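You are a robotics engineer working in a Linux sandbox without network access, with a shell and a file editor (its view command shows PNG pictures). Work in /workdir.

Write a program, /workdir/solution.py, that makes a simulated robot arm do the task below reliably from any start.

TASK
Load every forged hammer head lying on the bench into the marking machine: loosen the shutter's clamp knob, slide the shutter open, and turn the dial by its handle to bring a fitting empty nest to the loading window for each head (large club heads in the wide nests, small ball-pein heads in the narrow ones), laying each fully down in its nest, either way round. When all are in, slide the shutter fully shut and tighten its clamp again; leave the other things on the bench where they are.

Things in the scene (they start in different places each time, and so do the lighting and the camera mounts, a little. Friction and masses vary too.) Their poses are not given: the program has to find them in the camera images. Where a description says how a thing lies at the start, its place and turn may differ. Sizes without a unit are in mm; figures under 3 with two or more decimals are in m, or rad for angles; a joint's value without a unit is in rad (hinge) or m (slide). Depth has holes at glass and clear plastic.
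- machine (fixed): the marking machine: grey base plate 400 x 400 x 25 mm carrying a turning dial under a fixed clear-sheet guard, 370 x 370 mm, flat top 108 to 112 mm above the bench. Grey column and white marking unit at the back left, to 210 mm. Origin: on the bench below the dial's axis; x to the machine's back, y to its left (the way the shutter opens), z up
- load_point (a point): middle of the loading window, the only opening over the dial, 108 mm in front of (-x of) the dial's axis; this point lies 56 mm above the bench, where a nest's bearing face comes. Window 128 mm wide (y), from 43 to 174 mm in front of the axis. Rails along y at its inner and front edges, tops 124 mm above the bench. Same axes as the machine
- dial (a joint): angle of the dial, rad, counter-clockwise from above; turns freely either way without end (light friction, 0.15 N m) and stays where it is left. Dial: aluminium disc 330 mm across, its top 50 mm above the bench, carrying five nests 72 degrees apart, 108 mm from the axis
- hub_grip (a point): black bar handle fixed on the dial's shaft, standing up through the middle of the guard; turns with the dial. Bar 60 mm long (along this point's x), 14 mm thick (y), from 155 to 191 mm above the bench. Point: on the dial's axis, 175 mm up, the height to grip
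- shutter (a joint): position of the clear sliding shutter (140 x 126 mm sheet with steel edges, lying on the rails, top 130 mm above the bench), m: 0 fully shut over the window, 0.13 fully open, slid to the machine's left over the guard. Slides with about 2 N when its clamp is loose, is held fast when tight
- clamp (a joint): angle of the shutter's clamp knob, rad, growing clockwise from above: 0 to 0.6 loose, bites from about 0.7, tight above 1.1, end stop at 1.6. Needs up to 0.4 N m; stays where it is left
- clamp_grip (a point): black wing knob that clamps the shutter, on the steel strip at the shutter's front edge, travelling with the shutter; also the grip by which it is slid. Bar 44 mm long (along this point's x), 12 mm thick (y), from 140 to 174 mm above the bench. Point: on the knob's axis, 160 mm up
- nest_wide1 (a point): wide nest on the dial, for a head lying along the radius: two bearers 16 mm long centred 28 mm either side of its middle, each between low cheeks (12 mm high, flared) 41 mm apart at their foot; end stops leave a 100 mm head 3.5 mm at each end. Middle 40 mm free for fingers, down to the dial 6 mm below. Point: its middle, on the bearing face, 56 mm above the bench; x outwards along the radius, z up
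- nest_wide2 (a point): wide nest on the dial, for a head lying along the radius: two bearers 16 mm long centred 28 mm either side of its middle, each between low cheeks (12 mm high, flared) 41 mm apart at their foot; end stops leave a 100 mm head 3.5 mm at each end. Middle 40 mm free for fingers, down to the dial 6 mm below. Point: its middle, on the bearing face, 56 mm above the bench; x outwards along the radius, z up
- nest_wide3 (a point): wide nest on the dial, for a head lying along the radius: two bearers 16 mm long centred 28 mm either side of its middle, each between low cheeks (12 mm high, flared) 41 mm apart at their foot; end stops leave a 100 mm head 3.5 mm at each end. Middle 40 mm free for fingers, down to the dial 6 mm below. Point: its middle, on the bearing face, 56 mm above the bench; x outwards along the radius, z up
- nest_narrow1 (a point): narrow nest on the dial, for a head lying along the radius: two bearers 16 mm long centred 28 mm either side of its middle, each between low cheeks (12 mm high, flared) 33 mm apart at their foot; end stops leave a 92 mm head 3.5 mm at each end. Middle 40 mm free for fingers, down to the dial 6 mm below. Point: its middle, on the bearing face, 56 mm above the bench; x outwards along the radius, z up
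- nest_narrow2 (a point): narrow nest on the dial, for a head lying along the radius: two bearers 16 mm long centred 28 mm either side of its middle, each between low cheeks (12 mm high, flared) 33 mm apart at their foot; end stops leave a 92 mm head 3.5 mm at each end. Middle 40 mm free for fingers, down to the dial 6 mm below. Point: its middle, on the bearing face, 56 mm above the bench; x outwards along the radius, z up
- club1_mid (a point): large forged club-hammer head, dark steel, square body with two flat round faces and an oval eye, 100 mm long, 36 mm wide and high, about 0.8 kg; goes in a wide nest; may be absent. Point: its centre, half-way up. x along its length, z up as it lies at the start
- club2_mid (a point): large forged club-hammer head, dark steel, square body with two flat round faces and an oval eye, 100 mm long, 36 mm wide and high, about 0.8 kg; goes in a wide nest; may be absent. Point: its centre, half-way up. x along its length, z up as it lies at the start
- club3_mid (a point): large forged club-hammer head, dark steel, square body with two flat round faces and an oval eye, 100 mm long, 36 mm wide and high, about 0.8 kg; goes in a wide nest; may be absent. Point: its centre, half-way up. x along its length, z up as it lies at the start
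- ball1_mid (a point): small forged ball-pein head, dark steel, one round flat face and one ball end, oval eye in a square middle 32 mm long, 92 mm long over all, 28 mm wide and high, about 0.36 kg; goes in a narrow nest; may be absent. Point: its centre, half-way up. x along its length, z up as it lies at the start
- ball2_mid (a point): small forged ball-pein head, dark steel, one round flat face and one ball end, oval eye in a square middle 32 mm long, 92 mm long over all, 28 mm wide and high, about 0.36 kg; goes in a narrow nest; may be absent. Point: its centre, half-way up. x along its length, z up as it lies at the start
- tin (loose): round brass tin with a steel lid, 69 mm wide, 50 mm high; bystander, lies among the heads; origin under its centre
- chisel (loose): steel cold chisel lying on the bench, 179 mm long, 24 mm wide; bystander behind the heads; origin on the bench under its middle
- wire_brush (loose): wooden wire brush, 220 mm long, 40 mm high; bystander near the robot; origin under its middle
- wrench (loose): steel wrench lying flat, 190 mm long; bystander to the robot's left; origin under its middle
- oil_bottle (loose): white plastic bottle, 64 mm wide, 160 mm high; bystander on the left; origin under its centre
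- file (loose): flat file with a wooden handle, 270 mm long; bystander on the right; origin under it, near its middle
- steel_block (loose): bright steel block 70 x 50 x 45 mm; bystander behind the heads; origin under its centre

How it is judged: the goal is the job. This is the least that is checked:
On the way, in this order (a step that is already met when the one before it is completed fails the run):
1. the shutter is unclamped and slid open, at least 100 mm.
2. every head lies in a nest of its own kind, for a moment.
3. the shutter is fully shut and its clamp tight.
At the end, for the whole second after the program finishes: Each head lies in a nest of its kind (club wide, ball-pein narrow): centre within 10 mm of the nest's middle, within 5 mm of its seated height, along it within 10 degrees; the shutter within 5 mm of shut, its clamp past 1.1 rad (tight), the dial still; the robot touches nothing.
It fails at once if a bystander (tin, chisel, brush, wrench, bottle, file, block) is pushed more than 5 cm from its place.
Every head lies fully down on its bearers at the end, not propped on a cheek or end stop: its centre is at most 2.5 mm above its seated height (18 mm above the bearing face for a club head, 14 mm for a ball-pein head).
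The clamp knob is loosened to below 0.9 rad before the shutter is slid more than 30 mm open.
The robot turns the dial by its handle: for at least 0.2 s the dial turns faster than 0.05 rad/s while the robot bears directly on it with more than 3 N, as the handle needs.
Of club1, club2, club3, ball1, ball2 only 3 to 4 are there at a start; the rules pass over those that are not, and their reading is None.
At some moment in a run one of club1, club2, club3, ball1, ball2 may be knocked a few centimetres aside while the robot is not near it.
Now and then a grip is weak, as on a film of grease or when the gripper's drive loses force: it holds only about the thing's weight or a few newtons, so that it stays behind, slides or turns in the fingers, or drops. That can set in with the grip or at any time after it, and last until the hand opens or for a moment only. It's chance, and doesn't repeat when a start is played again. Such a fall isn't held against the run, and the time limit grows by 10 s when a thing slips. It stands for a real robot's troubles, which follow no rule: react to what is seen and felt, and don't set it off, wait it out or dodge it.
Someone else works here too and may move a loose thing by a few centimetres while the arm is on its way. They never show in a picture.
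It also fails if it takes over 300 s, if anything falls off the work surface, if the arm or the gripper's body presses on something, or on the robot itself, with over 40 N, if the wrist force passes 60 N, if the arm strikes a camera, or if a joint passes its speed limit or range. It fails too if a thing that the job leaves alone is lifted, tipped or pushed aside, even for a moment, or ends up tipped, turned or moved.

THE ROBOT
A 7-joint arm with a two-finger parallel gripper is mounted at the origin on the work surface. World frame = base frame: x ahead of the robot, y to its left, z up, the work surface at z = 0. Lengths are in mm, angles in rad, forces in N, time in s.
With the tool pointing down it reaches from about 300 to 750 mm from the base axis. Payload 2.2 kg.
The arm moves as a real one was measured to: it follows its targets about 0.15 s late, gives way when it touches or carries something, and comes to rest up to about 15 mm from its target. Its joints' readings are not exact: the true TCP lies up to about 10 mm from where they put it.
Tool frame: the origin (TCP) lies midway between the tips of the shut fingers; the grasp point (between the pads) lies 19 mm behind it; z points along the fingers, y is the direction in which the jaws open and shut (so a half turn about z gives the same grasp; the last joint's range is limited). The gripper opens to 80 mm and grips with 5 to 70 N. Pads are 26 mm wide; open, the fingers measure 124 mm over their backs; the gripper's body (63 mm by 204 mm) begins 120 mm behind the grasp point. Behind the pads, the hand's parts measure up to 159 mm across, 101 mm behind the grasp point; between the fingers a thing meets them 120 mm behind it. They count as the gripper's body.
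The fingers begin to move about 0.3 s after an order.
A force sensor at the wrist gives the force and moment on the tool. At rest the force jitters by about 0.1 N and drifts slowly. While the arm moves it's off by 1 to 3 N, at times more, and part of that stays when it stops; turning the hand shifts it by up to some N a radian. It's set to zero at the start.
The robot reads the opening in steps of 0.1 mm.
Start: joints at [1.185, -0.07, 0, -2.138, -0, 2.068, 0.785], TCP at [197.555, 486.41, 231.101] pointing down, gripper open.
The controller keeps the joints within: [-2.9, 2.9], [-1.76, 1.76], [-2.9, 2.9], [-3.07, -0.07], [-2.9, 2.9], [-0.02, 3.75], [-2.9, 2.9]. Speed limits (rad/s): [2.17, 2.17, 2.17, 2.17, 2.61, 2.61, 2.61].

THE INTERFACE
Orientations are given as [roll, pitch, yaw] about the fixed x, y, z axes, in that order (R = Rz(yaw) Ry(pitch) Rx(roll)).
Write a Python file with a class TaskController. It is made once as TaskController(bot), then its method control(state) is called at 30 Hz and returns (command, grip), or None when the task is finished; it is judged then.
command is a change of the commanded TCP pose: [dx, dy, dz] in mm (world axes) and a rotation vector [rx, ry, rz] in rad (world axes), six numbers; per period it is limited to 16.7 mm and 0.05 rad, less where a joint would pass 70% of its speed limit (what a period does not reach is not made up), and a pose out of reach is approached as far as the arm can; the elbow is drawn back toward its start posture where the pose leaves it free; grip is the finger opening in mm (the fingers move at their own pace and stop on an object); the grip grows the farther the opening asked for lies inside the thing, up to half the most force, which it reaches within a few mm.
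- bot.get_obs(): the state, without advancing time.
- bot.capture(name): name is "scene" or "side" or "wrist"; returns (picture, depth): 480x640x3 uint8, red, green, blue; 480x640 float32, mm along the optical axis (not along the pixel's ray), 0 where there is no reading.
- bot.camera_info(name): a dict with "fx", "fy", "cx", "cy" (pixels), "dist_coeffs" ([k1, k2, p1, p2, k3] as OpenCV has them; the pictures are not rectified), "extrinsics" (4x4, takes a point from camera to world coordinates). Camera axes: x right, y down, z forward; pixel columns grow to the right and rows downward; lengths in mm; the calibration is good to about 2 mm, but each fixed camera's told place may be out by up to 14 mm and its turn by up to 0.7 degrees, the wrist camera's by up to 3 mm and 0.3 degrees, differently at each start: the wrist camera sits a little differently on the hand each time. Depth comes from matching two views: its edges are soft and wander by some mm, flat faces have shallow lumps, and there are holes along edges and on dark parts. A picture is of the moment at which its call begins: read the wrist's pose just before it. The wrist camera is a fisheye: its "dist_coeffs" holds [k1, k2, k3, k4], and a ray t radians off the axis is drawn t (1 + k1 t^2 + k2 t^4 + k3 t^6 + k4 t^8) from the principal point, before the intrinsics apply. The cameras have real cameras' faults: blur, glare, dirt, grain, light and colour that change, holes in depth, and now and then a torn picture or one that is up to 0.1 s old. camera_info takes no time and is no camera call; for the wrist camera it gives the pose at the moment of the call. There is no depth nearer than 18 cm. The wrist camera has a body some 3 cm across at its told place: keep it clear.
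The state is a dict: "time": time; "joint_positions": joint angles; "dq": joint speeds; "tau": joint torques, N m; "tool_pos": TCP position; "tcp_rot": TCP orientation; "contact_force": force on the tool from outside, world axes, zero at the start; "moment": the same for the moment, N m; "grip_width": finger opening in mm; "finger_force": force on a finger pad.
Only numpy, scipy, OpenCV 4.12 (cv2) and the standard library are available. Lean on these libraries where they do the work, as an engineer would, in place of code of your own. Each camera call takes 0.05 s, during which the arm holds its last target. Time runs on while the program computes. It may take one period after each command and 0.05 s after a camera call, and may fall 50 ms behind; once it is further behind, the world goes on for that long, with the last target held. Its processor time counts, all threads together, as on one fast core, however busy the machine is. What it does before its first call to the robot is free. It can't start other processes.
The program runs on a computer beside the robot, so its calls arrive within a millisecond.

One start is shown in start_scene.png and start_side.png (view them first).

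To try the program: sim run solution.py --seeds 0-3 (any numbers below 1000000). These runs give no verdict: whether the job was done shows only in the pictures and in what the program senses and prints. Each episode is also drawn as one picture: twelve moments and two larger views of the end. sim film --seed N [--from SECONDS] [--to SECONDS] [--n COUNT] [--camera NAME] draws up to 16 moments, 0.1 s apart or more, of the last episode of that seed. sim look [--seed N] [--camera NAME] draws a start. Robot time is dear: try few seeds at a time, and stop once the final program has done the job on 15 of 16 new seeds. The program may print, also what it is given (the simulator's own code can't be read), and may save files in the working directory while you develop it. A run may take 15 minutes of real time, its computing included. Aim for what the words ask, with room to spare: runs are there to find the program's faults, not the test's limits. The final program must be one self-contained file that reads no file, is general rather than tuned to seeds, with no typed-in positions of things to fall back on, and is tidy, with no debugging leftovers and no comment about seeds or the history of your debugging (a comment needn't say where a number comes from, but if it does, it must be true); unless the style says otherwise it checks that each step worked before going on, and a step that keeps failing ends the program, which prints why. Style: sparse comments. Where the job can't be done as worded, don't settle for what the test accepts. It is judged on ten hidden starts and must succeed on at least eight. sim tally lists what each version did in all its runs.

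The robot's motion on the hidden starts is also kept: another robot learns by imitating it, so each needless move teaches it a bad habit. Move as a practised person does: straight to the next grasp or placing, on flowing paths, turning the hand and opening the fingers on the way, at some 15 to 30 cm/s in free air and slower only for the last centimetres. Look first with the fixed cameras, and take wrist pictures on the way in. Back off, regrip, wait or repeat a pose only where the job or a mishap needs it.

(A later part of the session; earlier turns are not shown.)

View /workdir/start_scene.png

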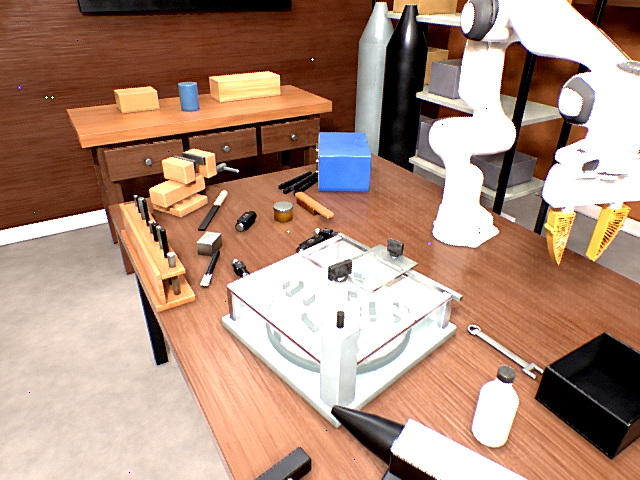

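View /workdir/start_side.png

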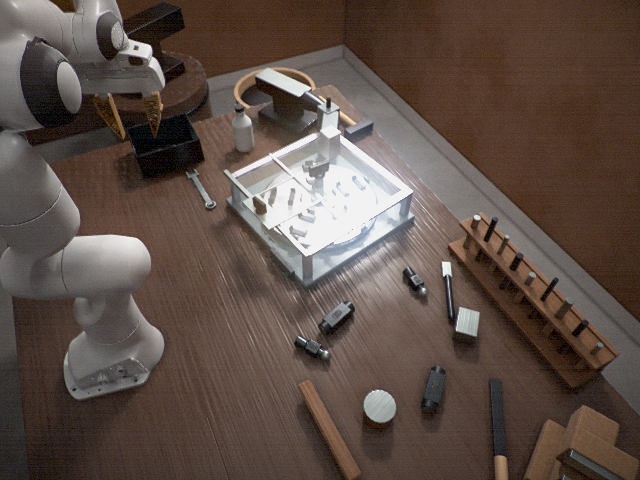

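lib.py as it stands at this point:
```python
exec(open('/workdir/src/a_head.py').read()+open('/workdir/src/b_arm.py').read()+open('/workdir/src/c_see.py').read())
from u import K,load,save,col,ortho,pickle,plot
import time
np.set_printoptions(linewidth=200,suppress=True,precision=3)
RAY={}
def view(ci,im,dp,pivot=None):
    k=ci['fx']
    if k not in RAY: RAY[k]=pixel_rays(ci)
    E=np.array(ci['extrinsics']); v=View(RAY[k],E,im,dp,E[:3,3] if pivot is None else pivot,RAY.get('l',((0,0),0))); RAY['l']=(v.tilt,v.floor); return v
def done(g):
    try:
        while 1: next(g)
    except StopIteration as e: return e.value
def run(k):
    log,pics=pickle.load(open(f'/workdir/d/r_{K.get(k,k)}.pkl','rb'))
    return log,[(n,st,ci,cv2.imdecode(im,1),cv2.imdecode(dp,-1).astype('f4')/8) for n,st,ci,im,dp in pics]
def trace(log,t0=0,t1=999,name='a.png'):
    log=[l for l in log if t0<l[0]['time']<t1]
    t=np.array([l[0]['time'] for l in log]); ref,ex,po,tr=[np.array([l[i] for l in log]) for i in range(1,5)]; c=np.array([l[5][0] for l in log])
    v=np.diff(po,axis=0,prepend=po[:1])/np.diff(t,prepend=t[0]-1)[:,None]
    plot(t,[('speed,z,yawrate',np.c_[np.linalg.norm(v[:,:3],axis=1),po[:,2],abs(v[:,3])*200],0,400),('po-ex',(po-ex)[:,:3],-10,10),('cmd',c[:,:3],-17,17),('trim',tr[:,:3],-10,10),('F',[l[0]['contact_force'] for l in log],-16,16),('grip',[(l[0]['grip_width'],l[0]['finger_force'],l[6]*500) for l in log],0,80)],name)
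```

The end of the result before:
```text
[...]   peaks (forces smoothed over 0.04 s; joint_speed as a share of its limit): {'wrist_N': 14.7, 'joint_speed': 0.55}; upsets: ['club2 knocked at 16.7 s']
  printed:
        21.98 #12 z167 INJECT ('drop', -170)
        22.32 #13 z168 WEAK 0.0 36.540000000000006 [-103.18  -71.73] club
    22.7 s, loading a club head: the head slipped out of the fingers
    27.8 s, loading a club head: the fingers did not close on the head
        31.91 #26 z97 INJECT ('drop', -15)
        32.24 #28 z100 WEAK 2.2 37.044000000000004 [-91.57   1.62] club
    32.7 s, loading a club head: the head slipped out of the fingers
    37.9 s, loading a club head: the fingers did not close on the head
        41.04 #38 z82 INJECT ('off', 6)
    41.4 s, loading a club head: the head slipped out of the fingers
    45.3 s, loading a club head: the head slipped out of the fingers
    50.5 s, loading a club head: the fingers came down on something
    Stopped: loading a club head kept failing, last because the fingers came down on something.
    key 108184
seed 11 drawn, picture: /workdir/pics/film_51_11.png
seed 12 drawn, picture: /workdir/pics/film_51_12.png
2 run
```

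```bash
cd /workdir; awk '$1>18' d/r_107945.txt | grep -v plan_g; echo; awk '$1>21' d/r_108184.txt| grep -v plan_g; echo; awk '$1>32 && $1<48' d/r_107007.txt| grep -v plan_g; cat > sh.py <<'E'
from lib import *
import sys
T=[]
for a in sys.argv[1:]:
    k,ns=a.split(':'); log,pics=run(int(k))
    for n in map(int,ns.split(',')):
        _,st,ci,im,dp=pics[n]; v=view(ci,im,dp,st['tool_pos']); H=np.zeros(480*640); H[(dp.ravel()>0)&np.isfinite(RAY[ci['fx']][:,0])]=v.points[:,2]; H=H.reshape(480,640)
        t=np.vstack([cv2.resize(x[130:330,220:420],None,fx=1.9,fy=1.9) for x in (im,col(H,30,170,dp>0))]); cv2.putText(t,f'{k} #{n} t{st["time"]:.1f} z{st["tool_pos"][2]:.0f}',(5,20),0,.6,(255,0,0),2); T.append(t)
T+=[T[0]*0]*(-len(T)%5); save('a.png',np.vstack([np.hstack(T[i:i+5]) for i in range(0,len(T),5)]))
E
python3 sh.py 9:13,16,17,20,23 12:14,20,24,30,40
```

View /workdir/pics/a.png

```text
 18.77 #12 z165 INJECT ('drop', -260)
 19.11 #12 z165 WEAK 8.1 35.532000000000004 [ -98.99 -155.97] club
 19.27 #13 z176 fit_dial ([593.847, 206.545, 0.963], 37)
 19.52 #13 z174 !! loading a club head the head slipped out of the fingers
 19.52 #13 z174 release 26.082 [ 12.85 -28.89   0.     0.07] [-0.58 -0.92 -0.09]
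 21.48 #15 z212 head ('club', [508.65, 90.61, 0.93], 112.3, 1.0) floor 4.3
 21.89 #16 z204 head ('club', [508.35, 90.31, -2.23], 112.6, 0.99) floor 4.2
 23.54 #16 z117 closed True 34.272 35.0 [ 0.39  0.26 -1.36  0.  ] [-0.52  0.82  0.11] 1.1
 23.54 #16 z117 INJECT ('off', 7)
 23.54 #16 z117 place 2 [6.6 4.6]
 23.74 #17 z118 fit_dial ([594.179, 207.179, 0.965], 37)
 24.26 #17 z161 INJECT ('drop', -70)
 24.36 #18 z166 fit_dial ([593.947, 207.008, 0.964], 37)
 24.57 #18 z166 WEAK 22.5 34.524 [-115.09  -20.81] club
 24.71 #18 z171 release 47.502 [ 4.81 -2.41  0.    0.03] [-0.22  0.45  0.01]
 24.77 #19 z170 seating [13.7  11.68]
 25.16 #20 z191 seating None
 25.54 #21 z213 seating None
 25.93 #21 z213 !! loading a club head the head does not lie fully down in its nest
 25.93 #21 z213 release 70.056 [-0.73  0.31  0.   -0.  ] [-0.35 -0.59 -0.13]
 26.84 #23 z213 head ('club', [472.63, 224.55, -2.82], 50.3, 0.97) floor 4.5
 27.19 #24 z173 head ('club', [471.82, 225.28, -2.83], 50.3, 0.99) floor 4.4
 27.44 #25 z133 head ('club', [472.12, 226.69, -2.84], 50.3, 0.97) floor 4.4
 27.73 #25 z123 !! loading a club head the fingers came down on something
 27.73 #25 z123 release 48.635999999999996 [0.55 1.41 0.   0.01] [-3.92 -0.89 15.47]
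 28.56 #27 z210 head ('club', [472.11, 225.81, -2.83], 50.4, 0.98) floor 4.4
 28.79 #28 z211 head ('club', [471.8, 226.21, -2.84], 50.5, 0.96) floor 4.4
 29.04 #29 z199 head ('club', [471.46, 226.01, -2.84], 50.3, 0.95) floor 4.4
 29.29 #30 z157 head ('club', [471.71, 226.36, -2.84], 50.4, 0.98) floor 4.4
 29.54 #31 z121 head ('club', [471.78, 227.15, -2.84], 50.1, 0.98) floor 4.4
 29.69 #31 z121 !! loading a club head the fingers came down on something
 29.69 #31 z121 release 55.818 [0.77 0.62 0.   0.  ] [-7.13 -2.73 24.62]

 21.98 #12 z167 INJECT ('drop', -170)
 22.21 #13 z168 fit_dial ([585.104, 219.609, 4.6], 37)
 22.32 #13 z168 WEAK 0.0 36.540000000000006 [-103.18  -71.73] club
 22.46 #14 z174 fit_dial ([584.744, 219.962, 4.598], 37)
 22.71 #14 z173 !! loading a club head the head slipped out of the fingers
 22.71 #14 z173 release 27.720000000000002 [ 2.41 -9.99  0.    0.02] [-0.75  0.74 -0.29]
 24.52 #16 z212 head ('club', [492.92, 202.13, -3.1], 62.6, 0.0) floor 5.7
 24.77 #17 z194 head ('club', [492.86, 202.81, -3.12], 62.5, 0.0) floor 5.8
 25.02 #18 z141 head ('club', [494.51, 203.96, 3.09], 62.7, 0.0) floor 5.8
 27.81 #18 z68 closed False 39.690000000000005 32.1 [-0.53  2.48 -0.9  -0.  ] [-2.02  0.89  3.75] -0.4
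 27.81 #18 z68 !! loading a club head the fingers did not close on the head
 27.81 #18 z68 release 39.690000000000005 [-0.53  2.48 -0.9  -0.  ] [-2.02  0.89  3.75]
 28.88 #20 z212 head ('club', [495.12, 204.14, 3.04], 62.4, 0.0) floor 6.0
 29.11 #21 z212 head ('club', [494.62, 204.44, 3.03], 62.1, 0.0) floor 5.9
 29.36 #22 z202 head ('club', [493.81, 205.0, 3.04], 62.2, 0.0) floor 5.7
 29.61 #23 z166 head ('club', [494.83, 205.45, 3.01], 62.4, 0.0) floor 5.8
 29.86 #24 z131 head ('club', [496.56, 205.48, 3.01], 62.6, 0.0) floor 5.8
 31.18 #24 z67 closed True 37.17 32.3 [ 0.54  0.55 -1.65 -0.  ] [-1.23  0.19  1.84] -0.4
 31.18 #24 z67 place 4 [-0.5  4.3]
 31.74 #25 z92 fit_dial ([583.891, 221.076, 4.53], 37)
 31.82 #26 z97 fit_dial ([583.343, 221.836, 4.534], 37)
 31.91 #26 z97 INJECT ('drop', -15)
 31.91 #27 z100 fit_dial ([583.115, 221.636, 4.534], 1)
 31.99 #28 z100 fit_dial ([583.271, 221.867, 4.534], 1)
 32.24 #28 z100 WEAK 2.2 37.044000000000004 [-91.57   1.62] club
 32.74 #28 z91 !! loading a club head the head slipped out of the fingers
 32.74 #28 z91 release 27.720000000000002 [ 1.74  4.25  0.   -0.  ] [-2.01  2.77  5.71]
 34.66 #30 z209 head ('club', [491.0, 212.42, -2.91], 62.7, 0.0) floor 5.8
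 34.91 #31 z193 head ('club', [491.75, 213.22, -2.94], 62.7, 0.0) floor 5.8
 35.16 #32 z140 head ('club', [491.41, 215.13, -3.0], 63.2, 0.0) floor 5.8
 37.91 #32 z79 closed False 40.698 31.3 [ 0.45 -1.37 -1.27 -0.  ] [-1.1  -1.38  4.51] -0.4
 37.91 #32 z79 !! loading a club head the fingers did not close on the head
 37.91 #32 z79 release 40.698 [ 0.45 -1.37 -1.27 -0.  ] [-1.1  -1.38  4.51]
 38.91 #34 z211 head ('club', [491.89, 214.45, -3.02], 62.5, 0.0) floor 5.8
 39.14 #35 z211 head ('club', [491.38, 214.6, -3.03], 62.7, 0.0) floor 5.8
 39.39 #36 z201 head ('club', [491.45, 215.0, -3.02], 62.8, 0.0) floor 5.8
 39.64 #37 z165 head ('club', [491.92, 216.01, -3.07], 62.8, 0.0) floor 5.8
 39.89 #38 z131 head ('club', [493.06, 217.36, -3.11], 63.1, 0.0) floor 5.8
 41.04 #38 z82 closed True 35.153999999999996 27.7 [ 1.05 -1.95  2.01  0.  ] [-2.13 -1.25  8.19] -0.4
 41.04 #38 z82 INJECT ('off', 6)
 41.04 #38 z82 place 4 [ 5. 19.]
 41.38 #38 z87 !! loading a club head the head slipped out of the fingers
 41.38 #38 z87 release 27.09 [ 1.76 -0.36 -5.59  0.  ] [-3.52 -0.45  5.09]
 42.84 #40 z209 head ('club', [491.68, 219.14, -3.08], 63.1, 0.0) floor 5.8
 43.08 #41 z211 head ('club', [491.95, 219.26, -3.08], 63.2, 0.0) floor 5.7
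 43.33 #42 z199 head ('club', [491.99, 219.51, -3.07], 62.9, 0.0) floor 5.7
 43.58 #43 z165 head ('club', [491.28, 220.8, 3.14], 62.7, 0.0) floor 5.7
 43.83 #44 z129 head ('club', [492.37, 221.82, 3.13], 63.3, 0.0) floor 5.7
 44.98 #44 z82 closed True 35.532000000000004 27.5 [ 0.31 -1.55  1.49  0.  ] [-2.34 -1.4   8.03] -0.4
 44.98 #44 z82 place 4 [-0.3 18.5]
 45.31 #44 z87 !! loading a club head the head slipped out of the fingers
 45.31 #44 z87 release 26.964 [ 1.12  0.04 -5.58 -0.  ] [-4.32 -0.92  5.06]
 46.77 #46 z209 head ('club', [491.39, 223.92, -3.13], 62.8, 0.0) floor 5.8
 47.01 #47 z211 head ('club', [491.45, 224.35, -3.14], 63.0, 0.0) floor 5.8
 47.26 #48 z199 head ('club', [491.2, 223.99, -3.14], 63.0, 0.0) floor 5.8
 47.51 #49 z164 head ('club', [491.43, 225.45, 3.09], 63.0, 0.0) floor 5.8
 47.76 #50 z129 head ('club', [494.1, 226.63, 3.08], 63.0, 0.0) floor 5.8
 48.01 #51 z106 head ('club', [498.81, 228.88, 2.93], 64.1, 0.0) floor 5.8
 48.26 #52 z111 head ('club', [502.91, 229.81, 2.8], 65.4, 0.0) floor 5.8
 48.51 #53 z119 head ('club', [505.08, 228.06, 2.81], 65.3, 0.0) floor 5.8
 48.76 #54 z124 head ('club', [508.53, 227.54, 2.56], 65.5, 0.0) floor 5.8
 49.01 #55 z124 head ('club', [511.54, 227.63, 2.53], 65.7, 0.0) floor 5.8
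 49.26 #56 z124 head ('club', [513.06, 226.75, 1.96], 65.7, 0.0) floor 5.8
 50.48 #56 z108 !! loading a club head the fingers came down on something
 50.48 #56 z108 release 41.958000000000006 [-2.13 -1.34  0.    0.  ] [-4.3  -0.47  9.8 ]

 32.98 #25 z5 closed True 34.272 35.0 [ 0.61 -0.13 -1.13 -0.  ] [ 1.04 -0.4  -1.12] 0.9
 32.98 #25 z5 INJECT ('off', -7)
 32.98 #25 z5 place 0 [-6.9  4.9]
 35.04 #26 z166 fit_dial ([620.734, 109.124, 3.513], 37)
 35.26 #27 z167 fit_dial ([620.483, 108.498, 3.496], 37)
 35.98 #28 z128 fit_dial ([619.779, 109.345, 3.496], 1)
 36.16 #29 z104 fit_dial ([620.005, 109.879, 3.497], 1)
 37.14 #29 z67 release 34.272 [-0.95 -0.32  7.66  0.  ] [-5.31 -0.79  2.72]
 38.21 #30 z153 seating [4.39 7.22]
 38.59 #31 z213 seating [3.92 7.41]
 38.98 #32 z212 seating [3.67 6.63]
 39.36 #32 z212 !! loading a club head the head does not lie fully down in its nest
 39.36 #32 z212 release 70.056 [ 0.29  0.37  0.   -0.  ] [-0.34  0.09  0.33]
 39.83 #34 z213 head ('club', [524.61, 73.56, -2.85], 61.1, 0.0) floor 2.1
 40.06 #35 z213 head ('club', [525.14, 73.81, -2.85], 61.2, 0.0) floor 2.2
 40.31 #36 z202 head ('club', [525.27, 73.46, -2.85], 61.4, 0.0) floor 2.1
 40.56 #37 z167 head ('club', [525.13, 74.96, -2.86], 61.3, 0.0) floor 2.2
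 40.81 #38 z132 head ('club', [525.65, 75.18, -2.85], 61.1, 0.0) floor 2.1
 42.16 #38 z65 closed True 34.902 34.0 [ 0.84 -0.21 -1.83 -0.  ] [-0.38 -0.01  0.17] 0.9
 42.16 #38 z65 place 0 [-0.8  4.2]
 42.73 #39 z94 fit_dial ([619.742, 112.028, 3.518], 37)
 42.81 #40 z99 fit_dial ([619.437, 112.261, 3.521], 37)
 42.89 #41 z101 fit_dial ([619.539, 112.151, 3.52], 1)
 42.98 #42 z101 fit_dial ([619.972, 112.072, 3.516], 1)
 44.23 #42 z64 release 34.776 [0.29 0.1  5.41 0.  ] [-2.81 -0.28  0.73]
 45.29 #43 z152 seating [-0.07  0.52]
 45.29 #43 z152 fit_dial ([620.276, 110.991, 3.506], 37)
 47.58 #43 z164 closed True 11.969999999999999 35.0 [ 0.29 -0.14 -0.32  0.  ] [-0.46 -0.1   0.42] 0.9
```

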